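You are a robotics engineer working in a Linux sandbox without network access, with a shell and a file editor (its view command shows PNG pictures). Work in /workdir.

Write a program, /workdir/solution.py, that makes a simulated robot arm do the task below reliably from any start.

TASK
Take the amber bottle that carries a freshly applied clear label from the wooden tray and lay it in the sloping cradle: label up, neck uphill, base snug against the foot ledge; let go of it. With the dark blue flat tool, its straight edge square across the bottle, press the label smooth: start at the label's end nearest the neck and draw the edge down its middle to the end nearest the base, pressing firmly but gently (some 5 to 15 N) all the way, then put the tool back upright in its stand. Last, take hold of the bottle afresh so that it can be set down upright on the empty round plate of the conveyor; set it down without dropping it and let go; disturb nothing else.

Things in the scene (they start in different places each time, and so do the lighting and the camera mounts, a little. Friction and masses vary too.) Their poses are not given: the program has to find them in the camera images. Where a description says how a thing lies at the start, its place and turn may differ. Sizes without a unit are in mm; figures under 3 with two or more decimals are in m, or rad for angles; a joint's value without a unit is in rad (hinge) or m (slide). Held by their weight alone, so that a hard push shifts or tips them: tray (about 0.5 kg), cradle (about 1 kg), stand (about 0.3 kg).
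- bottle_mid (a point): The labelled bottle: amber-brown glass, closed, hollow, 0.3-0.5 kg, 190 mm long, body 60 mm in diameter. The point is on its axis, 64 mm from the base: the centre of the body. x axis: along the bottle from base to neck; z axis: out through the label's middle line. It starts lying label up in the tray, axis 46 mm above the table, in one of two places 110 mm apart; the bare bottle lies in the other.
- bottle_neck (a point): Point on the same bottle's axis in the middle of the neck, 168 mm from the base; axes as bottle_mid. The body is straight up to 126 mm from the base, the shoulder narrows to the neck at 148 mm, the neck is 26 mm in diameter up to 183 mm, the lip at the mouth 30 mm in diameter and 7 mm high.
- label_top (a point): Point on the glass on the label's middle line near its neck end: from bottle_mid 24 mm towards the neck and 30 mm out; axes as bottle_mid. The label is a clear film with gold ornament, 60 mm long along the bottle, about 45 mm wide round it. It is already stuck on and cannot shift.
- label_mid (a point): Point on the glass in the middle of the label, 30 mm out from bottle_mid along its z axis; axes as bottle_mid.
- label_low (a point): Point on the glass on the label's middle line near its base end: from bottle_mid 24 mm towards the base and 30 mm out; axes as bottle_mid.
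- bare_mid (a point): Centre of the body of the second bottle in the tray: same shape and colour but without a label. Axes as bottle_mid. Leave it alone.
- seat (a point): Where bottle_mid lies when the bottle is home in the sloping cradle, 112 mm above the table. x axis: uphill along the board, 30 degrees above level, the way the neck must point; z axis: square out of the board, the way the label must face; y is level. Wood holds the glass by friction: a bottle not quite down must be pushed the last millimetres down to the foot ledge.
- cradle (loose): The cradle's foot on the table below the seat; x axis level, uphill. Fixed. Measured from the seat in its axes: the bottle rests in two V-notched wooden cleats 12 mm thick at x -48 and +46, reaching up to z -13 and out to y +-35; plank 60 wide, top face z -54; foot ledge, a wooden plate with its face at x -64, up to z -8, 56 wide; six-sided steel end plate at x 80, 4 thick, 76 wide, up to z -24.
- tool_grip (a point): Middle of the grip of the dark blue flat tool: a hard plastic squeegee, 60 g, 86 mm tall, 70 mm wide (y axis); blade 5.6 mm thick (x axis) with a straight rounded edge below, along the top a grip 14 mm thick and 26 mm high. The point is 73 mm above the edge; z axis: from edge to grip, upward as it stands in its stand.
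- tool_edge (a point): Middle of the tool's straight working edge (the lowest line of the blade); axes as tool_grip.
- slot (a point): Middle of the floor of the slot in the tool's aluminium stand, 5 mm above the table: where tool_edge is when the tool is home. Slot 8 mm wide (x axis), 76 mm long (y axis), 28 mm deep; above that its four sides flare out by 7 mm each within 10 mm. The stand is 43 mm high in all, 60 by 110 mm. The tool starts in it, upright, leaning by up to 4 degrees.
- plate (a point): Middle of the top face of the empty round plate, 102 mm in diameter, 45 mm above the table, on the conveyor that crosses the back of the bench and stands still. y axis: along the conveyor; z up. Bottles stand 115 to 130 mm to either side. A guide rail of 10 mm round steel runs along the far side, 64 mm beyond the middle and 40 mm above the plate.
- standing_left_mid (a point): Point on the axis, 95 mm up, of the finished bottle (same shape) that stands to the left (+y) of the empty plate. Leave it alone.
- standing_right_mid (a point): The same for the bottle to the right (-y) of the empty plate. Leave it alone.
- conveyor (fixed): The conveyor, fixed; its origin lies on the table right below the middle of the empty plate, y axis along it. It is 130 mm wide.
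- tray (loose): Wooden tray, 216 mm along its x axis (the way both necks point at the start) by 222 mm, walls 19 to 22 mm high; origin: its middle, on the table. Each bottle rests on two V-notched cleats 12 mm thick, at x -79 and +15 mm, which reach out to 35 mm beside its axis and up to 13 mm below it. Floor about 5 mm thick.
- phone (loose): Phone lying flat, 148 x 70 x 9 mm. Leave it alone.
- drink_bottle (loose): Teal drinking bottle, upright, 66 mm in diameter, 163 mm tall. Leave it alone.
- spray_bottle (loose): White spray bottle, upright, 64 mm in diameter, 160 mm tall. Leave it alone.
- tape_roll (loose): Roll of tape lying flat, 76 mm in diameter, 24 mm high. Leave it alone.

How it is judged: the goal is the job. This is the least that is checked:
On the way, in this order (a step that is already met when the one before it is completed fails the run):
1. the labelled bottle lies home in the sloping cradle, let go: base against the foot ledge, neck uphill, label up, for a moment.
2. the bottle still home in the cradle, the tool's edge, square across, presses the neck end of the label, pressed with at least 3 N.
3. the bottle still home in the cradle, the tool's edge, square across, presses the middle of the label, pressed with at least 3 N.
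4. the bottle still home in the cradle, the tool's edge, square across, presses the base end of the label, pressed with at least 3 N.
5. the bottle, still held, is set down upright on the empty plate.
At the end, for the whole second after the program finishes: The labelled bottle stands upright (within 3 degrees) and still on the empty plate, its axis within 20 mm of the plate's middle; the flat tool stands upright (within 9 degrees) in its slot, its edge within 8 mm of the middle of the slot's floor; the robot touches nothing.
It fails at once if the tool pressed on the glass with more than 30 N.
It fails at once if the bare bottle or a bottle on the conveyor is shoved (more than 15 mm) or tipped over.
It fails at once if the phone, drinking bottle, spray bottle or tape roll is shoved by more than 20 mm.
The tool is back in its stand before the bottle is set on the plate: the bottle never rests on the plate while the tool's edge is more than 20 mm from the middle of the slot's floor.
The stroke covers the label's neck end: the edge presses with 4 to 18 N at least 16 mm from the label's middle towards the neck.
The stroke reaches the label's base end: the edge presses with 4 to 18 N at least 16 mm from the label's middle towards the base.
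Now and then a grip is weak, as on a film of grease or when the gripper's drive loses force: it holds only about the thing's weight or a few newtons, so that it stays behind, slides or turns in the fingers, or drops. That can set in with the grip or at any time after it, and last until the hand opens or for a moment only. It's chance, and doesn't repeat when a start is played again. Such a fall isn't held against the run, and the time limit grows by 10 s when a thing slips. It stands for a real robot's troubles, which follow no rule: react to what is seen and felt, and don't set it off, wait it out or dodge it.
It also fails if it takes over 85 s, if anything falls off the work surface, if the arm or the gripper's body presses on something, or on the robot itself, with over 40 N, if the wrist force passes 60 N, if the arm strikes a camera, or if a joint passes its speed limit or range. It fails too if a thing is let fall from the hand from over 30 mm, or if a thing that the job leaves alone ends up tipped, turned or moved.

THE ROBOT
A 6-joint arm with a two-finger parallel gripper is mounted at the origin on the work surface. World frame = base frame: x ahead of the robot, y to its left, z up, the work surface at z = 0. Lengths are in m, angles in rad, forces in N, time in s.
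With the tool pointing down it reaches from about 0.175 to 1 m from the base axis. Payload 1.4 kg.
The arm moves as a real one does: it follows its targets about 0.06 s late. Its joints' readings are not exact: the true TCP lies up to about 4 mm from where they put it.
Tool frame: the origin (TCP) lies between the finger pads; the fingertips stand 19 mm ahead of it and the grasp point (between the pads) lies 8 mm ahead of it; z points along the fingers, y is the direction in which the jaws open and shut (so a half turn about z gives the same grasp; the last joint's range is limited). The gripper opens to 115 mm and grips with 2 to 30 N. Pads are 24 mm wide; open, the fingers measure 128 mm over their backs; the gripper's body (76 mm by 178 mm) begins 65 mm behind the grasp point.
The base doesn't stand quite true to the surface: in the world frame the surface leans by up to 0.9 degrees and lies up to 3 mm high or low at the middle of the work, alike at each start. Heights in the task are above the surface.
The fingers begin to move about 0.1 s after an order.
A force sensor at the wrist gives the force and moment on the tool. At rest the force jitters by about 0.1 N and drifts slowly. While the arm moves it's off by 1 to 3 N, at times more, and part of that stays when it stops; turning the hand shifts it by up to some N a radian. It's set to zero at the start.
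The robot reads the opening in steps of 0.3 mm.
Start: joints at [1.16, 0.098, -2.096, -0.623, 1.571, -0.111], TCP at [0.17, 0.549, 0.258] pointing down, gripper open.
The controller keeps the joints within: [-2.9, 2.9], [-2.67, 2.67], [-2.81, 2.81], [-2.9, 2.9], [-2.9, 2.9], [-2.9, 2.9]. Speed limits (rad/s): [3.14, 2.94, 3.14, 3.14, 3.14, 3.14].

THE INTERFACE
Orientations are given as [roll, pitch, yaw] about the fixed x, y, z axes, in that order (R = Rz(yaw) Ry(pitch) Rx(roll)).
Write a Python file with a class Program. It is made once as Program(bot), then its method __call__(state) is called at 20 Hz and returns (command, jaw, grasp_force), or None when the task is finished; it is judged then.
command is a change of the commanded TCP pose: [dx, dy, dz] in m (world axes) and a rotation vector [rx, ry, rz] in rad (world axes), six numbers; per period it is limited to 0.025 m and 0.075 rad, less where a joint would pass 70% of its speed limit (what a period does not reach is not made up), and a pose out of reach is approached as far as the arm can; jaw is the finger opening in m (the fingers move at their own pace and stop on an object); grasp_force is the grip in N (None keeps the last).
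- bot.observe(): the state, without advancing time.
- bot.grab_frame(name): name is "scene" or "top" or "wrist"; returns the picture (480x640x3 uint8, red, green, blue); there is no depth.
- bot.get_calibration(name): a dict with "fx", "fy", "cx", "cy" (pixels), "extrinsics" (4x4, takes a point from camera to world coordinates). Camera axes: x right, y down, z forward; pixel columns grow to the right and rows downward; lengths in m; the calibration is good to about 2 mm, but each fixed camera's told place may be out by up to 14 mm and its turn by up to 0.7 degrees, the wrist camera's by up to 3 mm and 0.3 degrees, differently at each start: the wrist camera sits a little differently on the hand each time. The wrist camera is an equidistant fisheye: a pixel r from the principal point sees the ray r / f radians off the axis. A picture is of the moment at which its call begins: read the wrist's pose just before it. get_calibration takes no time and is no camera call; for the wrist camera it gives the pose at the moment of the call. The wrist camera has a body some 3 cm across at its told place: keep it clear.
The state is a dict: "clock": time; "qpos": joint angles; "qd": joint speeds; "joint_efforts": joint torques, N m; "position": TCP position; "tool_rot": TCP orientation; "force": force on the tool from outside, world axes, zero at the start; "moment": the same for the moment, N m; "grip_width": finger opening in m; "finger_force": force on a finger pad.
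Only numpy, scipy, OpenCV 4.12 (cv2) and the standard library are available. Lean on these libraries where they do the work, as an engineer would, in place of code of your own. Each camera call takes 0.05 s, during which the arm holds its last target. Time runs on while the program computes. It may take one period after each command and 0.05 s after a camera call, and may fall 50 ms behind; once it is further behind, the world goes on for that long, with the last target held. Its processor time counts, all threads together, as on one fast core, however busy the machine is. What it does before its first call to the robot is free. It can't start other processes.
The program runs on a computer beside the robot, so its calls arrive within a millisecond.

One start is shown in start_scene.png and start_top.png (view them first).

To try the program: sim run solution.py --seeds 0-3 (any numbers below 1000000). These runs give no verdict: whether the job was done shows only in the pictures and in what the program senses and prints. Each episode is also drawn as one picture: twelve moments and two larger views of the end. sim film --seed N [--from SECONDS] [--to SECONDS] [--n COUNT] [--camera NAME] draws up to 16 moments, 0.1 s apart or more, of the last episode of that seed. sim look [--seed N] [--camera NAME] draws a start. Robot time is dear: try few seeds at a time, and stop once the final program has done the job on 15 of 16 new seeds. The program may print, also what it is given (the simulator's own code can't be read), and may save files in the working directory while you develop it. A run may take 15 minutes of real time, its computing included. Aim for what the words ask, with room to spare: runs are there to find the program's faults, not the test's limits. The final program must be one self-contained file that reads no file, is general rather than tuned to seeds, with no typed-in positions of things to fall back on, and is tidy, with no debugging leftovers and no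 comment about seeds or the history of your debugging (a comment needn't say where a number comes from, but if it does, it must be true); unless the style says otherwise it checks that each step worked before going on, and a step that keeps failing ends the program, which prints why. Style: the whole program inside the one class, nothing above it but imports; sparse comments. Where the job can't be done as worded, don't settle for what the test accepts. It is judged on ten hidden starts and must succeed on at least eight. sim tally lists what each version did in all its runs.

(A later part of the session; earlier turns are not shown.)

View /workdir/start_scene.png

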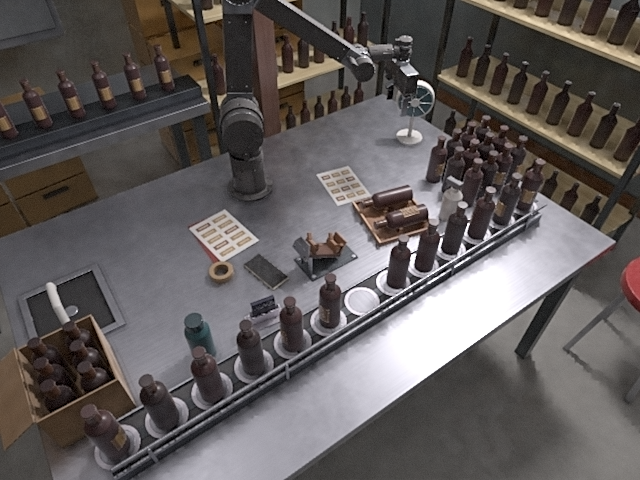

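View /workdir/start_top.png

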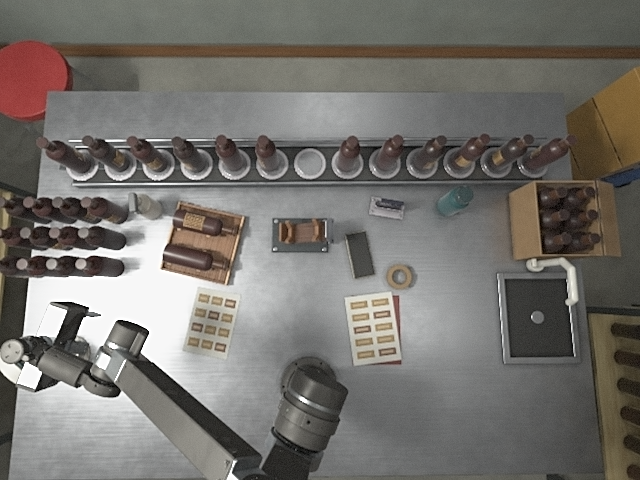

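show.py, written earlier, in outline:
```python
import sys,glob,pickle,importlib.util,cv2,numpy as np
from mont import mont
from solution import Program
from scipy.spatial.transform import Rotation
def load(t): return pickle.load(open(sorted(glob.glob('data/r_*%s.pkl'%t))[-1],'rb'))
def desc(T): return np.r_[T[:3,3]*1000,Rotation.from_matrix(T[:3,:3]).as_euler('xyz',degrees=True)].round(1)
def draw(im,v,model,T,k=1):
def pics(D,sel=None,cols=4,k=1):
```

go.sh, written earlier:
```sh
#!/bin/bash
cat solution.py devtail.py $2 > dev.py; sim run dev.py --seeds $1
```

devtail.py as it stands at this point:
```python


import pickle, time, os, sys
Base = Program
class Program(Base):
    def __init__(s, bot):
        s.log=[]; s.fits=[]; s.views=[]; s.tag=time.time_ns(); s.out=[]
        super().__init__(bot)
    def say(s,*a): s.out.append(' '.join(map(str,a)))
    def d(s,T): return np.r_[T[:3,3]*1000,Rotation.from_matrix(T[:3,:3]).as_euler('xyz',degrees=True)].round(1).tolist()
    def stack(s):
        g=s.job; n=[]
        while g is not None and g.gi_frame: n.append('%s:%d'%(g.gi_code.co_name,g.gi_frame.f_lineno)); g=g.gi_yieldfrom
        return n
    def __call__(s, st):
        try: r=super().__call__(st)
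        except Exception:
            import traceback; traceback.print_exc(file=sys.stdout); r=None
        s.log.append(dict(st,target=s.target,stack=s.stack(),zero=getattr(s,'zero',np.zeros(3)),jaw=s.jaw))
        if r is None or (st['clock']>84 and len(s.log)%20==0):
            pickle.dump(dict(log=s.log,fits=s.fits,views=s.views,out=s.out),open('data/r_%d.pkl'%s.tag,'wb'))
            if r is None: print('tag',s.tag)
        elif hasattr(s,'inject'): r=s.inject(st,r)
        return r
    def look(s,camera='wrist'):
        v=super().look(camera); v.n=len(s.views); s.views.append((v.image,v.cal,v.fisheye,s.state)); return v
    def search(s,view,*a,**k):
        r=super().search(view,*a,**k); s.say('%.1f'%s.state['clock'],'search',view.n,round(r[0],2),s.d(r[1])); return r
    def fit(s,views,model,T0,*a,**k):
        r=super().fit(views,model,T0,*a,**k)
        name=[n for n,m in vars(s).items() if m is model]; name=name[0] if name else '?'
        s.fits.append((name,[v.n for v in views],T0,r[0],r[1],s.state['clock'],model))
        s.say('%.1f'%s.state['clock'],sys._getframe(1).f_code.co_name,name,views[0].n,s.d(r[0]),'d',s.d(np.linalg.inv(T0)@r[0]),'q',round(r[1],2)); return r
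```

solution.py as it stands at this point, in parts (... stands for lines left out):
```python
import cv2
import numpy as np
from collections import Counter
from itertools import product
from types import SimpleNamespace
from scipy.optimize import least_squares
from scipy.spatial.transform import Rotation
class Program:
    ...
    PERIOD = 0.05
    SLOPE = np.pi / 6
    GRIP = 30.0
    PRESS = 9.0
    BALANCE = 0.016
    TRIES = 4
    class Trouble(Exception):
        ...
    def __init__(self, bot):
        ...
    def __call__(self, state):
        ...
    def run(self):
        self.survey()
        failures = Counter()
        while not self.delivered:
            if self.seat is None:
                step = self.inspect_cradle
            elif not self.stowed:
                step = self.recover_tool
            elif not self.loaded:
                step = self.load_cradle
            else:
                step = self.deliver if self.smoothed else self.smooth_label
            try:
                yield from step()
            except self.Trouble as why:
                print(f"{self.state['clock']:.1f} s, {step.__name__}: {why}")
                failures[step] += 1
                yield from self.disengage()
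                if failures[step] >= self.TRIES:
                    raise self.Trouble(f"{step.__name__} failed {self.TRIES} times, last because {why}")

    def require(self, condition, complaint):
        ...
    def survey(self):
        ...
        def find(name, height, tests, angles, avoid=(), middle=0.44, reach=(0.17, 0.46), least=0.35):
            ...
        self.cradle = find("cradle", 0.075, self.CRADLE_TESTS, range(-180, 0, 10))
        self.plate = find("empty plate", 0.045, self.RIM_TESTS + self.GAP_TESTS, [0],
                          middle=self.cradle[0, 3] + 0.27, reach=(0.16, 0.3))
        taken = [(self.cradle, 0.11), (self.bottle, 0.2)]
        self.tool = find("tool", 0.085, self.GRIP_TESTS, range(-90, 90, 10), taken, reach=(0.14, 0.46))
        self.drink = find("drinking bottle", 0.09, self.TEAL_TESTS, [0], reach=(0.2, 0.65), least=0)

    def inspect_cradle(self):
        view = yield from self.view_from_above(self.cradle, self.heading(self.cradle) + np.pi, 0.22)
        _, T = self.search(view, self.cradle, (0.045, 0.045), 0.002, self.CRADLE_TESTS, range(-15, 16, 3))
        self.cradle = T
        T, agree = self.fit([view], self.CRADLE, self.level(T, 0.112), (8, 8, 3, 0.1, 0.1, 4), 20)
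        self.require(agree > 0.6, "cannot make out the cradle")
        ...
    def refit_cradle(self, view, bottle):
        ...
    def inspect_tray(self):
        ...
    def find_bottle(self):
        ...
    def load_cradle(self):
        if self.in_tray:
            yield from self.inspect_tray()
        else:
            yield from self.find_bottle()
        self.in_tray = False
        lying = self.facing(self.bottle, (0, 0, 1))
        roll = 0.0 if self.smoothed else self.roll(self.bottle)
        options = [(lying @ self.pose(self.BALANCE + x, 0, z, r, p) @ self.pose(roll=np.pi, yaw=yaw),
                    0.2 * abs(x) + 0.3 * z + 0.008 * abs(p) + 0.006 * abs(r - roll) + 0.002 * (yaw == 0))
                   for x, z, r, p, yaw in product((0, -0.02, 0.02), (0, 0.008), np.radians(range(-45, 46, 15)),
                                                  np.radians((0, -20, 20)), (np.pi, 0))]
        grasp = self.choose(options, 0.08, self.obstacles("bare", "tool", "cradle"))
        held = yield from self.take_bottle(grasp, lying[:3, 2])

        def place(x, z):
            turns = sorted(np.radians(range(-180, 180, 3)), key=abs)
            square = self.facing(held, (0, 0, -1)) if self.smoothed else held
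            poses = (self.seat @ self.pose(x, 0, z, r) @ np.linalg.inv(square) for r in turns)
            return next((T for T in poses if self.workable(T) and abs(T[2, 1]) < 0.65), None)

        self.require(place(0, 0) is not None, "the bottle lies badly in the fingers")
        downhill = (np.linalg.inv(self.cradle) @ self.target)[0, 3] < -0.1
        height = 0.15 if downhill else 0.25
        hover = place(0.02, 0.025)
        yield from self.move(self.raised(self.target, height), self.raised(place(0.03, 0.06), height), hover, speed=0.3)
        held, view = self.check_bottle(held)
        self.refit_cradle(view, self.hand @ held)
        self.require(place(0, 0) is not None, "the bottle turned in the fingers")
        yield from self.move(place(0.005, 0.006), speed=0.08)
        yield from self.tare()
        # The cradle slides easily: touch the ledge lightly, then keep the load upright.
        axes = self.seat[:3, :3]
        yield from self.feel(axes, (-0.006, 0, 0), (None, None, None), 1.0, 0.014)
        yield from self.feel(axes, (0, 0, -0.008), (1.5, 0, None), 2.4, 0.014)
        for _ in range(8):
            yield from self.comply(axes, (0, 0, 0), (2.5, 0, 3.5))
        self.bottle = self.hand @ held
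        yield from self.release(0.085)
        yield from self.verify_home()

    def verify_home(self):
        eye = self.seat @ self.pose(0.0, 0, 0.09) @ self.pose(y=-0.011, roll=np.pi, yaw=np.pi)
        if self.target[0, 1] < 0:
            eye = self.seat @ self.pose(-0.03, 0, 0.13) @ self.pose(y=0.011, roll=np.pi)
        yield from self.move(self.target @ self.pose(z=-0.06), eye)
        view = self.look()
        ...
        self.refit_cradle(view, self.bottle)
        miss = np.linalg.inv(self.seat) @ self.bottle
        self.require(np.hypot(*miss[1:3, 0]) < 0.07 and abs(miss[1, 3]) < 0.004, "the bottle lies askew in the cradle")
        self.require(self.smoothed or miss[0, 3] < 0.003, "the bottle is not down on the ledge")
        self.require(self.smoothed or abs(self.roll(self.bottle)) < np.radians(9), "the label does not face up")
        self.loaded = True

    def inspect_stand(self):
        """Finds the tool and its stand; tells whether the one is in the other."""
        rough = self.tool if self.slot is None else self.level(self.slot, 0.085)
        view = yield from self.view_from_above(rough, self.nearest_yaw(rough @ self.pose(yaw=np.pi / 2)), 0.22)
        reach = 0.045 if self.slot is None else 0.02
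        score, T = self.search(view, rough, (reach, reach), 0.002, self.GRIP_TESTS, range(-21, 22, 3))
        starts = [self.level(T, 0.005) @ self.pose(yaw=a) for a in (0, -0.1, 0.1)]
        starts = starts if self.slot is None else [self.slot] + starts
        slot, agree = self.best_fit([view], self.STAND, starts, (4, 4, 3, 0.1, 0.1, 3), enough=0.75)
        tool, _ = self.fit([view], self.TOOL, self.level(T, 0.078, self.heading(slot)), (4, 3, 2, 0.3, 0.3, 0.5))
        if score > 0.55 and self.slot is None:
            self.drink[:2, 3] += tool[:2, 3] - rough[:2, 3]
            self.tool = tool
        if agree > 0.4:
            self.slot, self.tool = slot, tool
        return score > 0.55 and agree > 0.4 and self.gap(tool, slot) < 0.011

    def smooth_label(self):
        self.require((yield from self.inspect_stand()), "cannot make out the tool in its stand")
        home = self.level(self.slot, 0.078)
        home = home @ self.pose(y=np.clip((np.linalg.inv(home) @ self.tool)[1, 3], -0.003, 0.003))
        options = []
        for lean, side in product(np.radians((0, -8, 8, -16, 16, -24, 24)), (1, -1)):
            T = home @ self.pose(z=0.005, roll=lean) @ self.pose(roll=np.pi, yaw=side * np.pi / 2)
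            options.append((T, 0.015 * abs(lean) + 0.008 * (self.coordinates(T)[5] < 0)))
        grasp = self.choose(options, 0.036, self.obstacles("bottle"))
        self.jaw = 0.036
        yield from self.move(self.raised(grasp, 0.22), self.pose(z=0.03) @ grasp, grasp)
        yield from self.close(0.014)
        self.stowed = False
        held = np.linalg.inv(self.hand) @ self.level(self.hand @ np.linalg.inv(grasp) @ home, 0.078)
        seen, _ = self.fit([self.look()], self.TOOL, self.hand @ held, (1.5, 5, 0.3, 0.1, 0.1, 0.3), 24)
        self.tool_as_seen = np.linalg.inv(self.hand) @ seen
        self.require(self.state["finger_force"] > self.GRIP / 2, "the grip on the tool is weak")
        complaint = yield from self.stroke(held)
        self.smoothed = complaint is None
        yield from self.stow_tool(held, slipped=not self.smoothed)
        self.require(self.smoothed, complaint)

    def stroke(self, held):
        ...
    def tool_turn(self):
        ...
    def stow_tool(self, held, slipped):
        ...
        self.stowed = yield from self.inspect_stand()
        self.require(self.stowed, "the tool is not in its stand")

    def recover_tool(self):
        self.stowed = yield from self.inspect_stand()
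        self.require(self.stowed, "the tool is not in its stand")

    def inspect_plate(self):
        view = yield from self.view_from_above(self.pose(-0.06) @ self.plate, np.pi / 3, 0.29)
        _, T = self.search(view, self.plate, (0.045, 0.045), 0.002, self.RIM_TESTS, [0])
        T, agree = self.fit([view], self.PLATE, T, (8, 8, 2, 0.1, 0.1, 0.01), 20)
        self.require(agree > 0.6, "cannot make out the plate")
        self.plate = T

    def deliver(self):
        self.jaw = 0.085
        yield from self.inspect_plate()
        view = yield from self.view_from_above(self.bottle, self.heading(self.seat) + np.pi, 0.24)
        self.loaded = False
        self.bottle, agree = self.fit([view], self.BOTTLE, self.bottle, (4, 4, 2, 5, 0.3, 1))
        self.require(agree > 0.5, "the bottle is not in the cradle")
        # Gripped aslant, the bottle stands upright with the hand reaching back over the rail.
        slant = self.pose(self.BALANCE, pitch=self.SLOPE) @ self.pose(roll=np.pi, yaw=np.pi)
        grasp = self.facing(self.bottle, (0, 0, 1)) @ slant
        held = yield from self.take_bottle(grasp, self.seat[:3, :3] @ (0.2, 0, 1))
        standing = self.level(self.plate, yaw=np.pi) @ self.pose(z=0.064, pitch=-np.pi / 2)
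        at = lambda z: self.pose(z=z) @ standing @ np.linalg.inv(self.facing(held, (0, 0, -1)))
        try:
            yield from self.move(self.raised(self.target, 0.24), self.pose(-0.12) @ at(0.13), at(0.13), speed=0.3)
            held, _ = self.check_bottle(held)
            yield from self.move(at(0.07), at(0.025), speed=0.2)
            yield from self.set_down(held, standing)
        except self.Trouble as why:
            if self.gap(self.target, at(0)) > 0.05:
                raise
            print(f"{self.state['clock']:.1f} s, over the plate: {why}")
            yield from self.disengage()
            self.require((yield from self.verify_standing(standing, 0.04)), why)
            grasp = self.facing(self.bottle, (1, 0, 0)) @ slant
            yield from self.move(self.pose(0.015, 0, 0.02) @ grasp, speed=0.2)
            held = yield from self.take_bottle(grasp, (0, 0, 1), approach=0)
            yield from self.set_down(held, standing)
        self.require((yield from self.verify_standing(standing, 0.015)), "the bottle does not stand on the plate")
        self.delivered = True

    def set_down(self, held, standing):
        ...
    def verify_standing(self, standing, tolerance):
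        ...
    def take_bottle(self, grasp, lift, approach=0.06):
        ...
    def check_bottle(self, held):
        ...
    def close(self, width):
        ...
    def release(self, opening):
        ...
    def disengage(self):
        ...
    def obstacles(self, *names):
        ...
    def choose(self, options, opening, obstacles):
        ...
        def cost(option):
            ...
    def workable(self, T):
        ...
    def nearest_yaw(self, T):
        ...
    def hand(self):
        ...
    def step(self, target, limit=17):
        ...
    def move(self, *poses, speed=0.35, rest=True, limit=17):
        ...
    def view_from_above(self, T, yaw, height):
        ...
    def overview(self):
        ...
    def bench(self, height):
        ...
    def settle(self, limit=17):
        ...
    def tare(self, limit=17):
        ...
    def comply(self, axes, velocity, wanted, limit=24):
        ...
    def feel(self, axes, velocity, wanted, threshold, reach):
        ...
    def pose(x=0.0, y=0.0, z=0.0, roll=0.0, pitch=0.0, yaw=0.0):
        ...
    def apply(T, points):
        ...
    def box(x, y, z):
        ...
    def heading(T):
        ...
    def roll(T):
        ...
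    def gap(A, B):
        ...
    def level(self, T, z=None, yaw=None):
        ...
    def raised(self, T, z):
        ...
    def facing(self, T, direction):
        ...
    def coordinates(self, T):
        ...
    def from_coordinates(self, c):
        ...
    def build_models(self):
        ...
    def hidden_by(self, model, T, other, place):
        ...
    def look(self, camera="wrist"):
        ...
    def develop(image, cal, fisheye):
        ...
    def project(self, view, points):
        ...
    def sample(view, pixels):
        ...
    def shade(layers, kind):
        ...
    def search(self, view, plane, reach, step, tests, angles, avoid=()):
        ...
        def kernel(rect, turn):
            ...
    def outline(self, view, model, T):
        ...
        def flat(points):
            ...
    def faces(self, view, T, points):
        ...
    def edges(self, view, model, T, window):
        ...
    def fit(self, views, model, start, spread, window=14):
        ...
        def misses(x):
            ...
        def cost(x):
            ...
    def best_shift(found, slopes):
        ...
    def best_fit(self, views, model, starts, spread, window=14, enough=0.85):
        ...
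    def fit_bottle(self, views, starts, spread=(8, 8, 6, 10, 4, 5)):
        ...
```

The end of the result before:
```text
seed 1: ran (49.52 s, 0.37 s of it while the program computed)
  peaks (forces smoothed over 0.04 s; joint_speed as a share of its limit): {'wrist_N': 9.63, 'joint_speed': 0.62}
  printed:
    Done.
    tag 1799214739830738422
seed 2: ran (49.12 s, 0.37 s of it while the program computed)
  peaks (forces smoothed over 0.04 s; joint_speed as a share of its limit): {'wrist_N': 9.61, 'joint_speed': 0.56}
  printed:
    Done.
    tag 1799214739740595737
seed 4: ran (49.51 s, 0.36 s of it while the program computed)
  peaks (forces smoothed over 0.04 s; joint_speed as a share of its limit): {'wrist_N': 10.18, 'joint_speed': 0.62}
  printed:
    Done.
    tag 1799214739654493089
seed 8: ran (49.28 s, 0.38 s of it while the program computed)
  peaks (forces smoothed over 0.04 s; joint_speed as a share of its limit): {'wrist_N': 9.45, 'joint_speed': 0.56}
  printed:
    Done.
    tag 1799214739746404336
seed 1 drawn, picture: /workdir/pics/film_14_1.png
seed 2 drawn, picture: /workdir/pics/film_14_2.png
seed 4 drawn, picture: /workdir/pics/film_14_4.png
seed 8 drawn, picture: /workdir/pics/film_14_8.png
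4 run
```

```bash
cd /workdir; python3 - <<'E'
s=open('devtail.py').read()
s=s.replace("zero=getattr(s,'zero',np.zeros(3)),jaw=s.jaw))","zero=getattr(s,'zero',np.zeros(3)),jaw=s.jaw,**s.probe()))")
s=s.replace("    def stack(s):",'''    def probe(s):
        g=s.job; o={}
        while g is not None and g.gi_frame:
            L=g.gi_frame.f_locals
            if g.gi_code.co_name=='stroke' and 'axes' in L: o=dict(edge=L['edge'](),axes=L['axes'])
            g=g.gi_yieldfrom
        return o
    def choose(s,options,opening,ob):
        T=super().choose(options,opening,ob); s.say('%.1f'%s.state['clock'],'choose',s.d(T)); return T
    def stack(s):''')
s=s.replace("s.fits.append((name,","name=name if name!='?' else 'BOTTLE' if 'label' in model else 'CRADLE'\n        s.fits.append((name,").replace("s.state['clock'],model))","s.state['clock'],model,[g for g in s.where()]))")
s=s.replace("    def stack(s):",'''    def where(s):
        f=sys._getframe(2)
        while f: yield f.f_code.co_name; f=f.f_back
    def stack(s):''',1)
open('devtail.py','w').write(s)
E
cat > audit.py <<'E'
from show import *
I=[]
for f in sorted(glob.glob('data/r_*.pkl'))[-int(sys.argv[1]):]:
    D=pickle.load(open(f,'rb')); t=f[-8:-4]; F=D['fits']
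    def get(name,where,k=-1):
        c=[x for x in F if x[0]==name and where in x[7]]
        if not c: return None
        n=c[k][1]; return max([x for x in c if x[1]==n],key=lambda x:x[4]) if name=='STAND' else [x for x in c if x[1]==n][-1]
    rel=lambda A,B: desc(np.linalg.inv(A)@B)
    o=t
    c0,c1,b=get('CRADLE','inspect_cradle'),get('CRADLE','verify_home',0),get('BOTTLE','verify_home',0)
    if b and c1: o+=' home %s q%.2f cradle shift %s'%(rel(c1[3]@P.pose(pitch=-np.pi/6),b[3]),c1[4],rel(c0[3],c1[3])[[0,1,5]])
    b2=get('BOTTLE','deliver',0)
    S=[(l['edge']*1000,((l['force']-l['zero'])@l['axes'])[2]) for l in D['log'] if 'edge' in l and 'comply' in ' '.join(l['stack'])]
    S=[(e,f) for e,f in S if f>5]
    if S:
        fm=[f for e,f in S if e[0]<25]
        if fm: o+=' | stroke %.1f..%.1f z%.1f F %.1f-%.1f'%(S[0][0][0],S[-1][0][0],S[0][0][2],min(fm),max(f for e,f in S))
    s0,s1,tl=get('STAND','inspect_stand',0),get('STAND','inspect_stand'),get('TOOL','inspect_stand')
    if s1: o+=' | stand %s q%.2f %.2f tool %s'%(rel(s0[3],s1[3])[[0,1,5]],s0[4],s1[4],rel(s1[3],tl[3])[:2])
    p,e=get('PLATE','inspect_plate'),get('BOTTLE','verify_standing')
    if e: o+=' | plate %s tilt %.1f q%.2f'%(rel(p[3],e[3])[:2],np.degrees(np.arccos(e[3][2,0])),e[4])
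    o+=' minq %.2f'%min([max(y[4] for y in F if y[1]==x[1] and y[0]==x[0]) for x in F if 'check_bottle' in x[7]] or [0])
    print(o)
    for x in (b,get('BOTTLE','stroke'),s1,e):
        im=cv2.resize(D['views'][x[1][0]][0],(400,300),interpolation=cv2.INTER_AREA) if x else np.zeros((300,400,3),np.uint8)
        cv2.putText(im,t,(5,290),0,.6,(255,255,0),2); I.append(im)
mont(I,4)
E
./go.sh 32,28,13,27 | grep -v drawn; python3 audit.py 4
```

View /workdir/m.png

```text
seed 32: ran (49.37 s, 0.37 s of it while the program computed)
  peaks (forces smoothed over 0.04 s; joint_speed as a share of its limit): {'wrist_N': 11.44, 'joint_speed': 0.46}
  printed:
    Done.
    tag 1799214809109915506
seed 28: ran (49.68 s, 0.33 s of it while the program computed)
  peaks (forces smoothed over 0.04 s; joint_speed as a share of its limit): {'wrist_N': 9.84, 'joint_speed': 0.53}
  printed:
    Done.
    tag 1799214809051735629
seed 13: ran (49.12 s, 0.37 s of it while the program computed)
  peaks (forces smoothed over 0.04 s; joint_speed as a share of its limit): {'wrist_N': 9.72, 'joint_speed': 0.63}
  printed:
    Done.
    tag 1799214808960288613
seed 27: stopped at 25.71 s: the force at the wrist passed 60 N (25.71 s, 0.38 s of it while the program computed)
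  peaks (forces smoothed over 0.04 s; joint_speed as a share of its limit): {'wrist_N': 61.48, 'joint_speed': 0.67}
  printed:
    19.8 s, smooth_label: the fingers closed to 0 mm
    25.7 s, smooth_label: the hand ran into something
4 run
Traceback (most recent call last):
  File "/workdir/audit.py", line 11, in <module>
    c0,c1,b=get('CRADLE','inspect_cradle'),get('CRADLE','verify_home',0),get('BOTTLE','verify_home',0)
            ~~~^^^^^^^^^^^^^^^^^^^^^^^^^^^
  File "/workdir/audit.py", line 6, in get
    c=[x for x in F if x[0]==name and where in x[7]]
                                               ~^^^
IndexError: tuple index out of range
```

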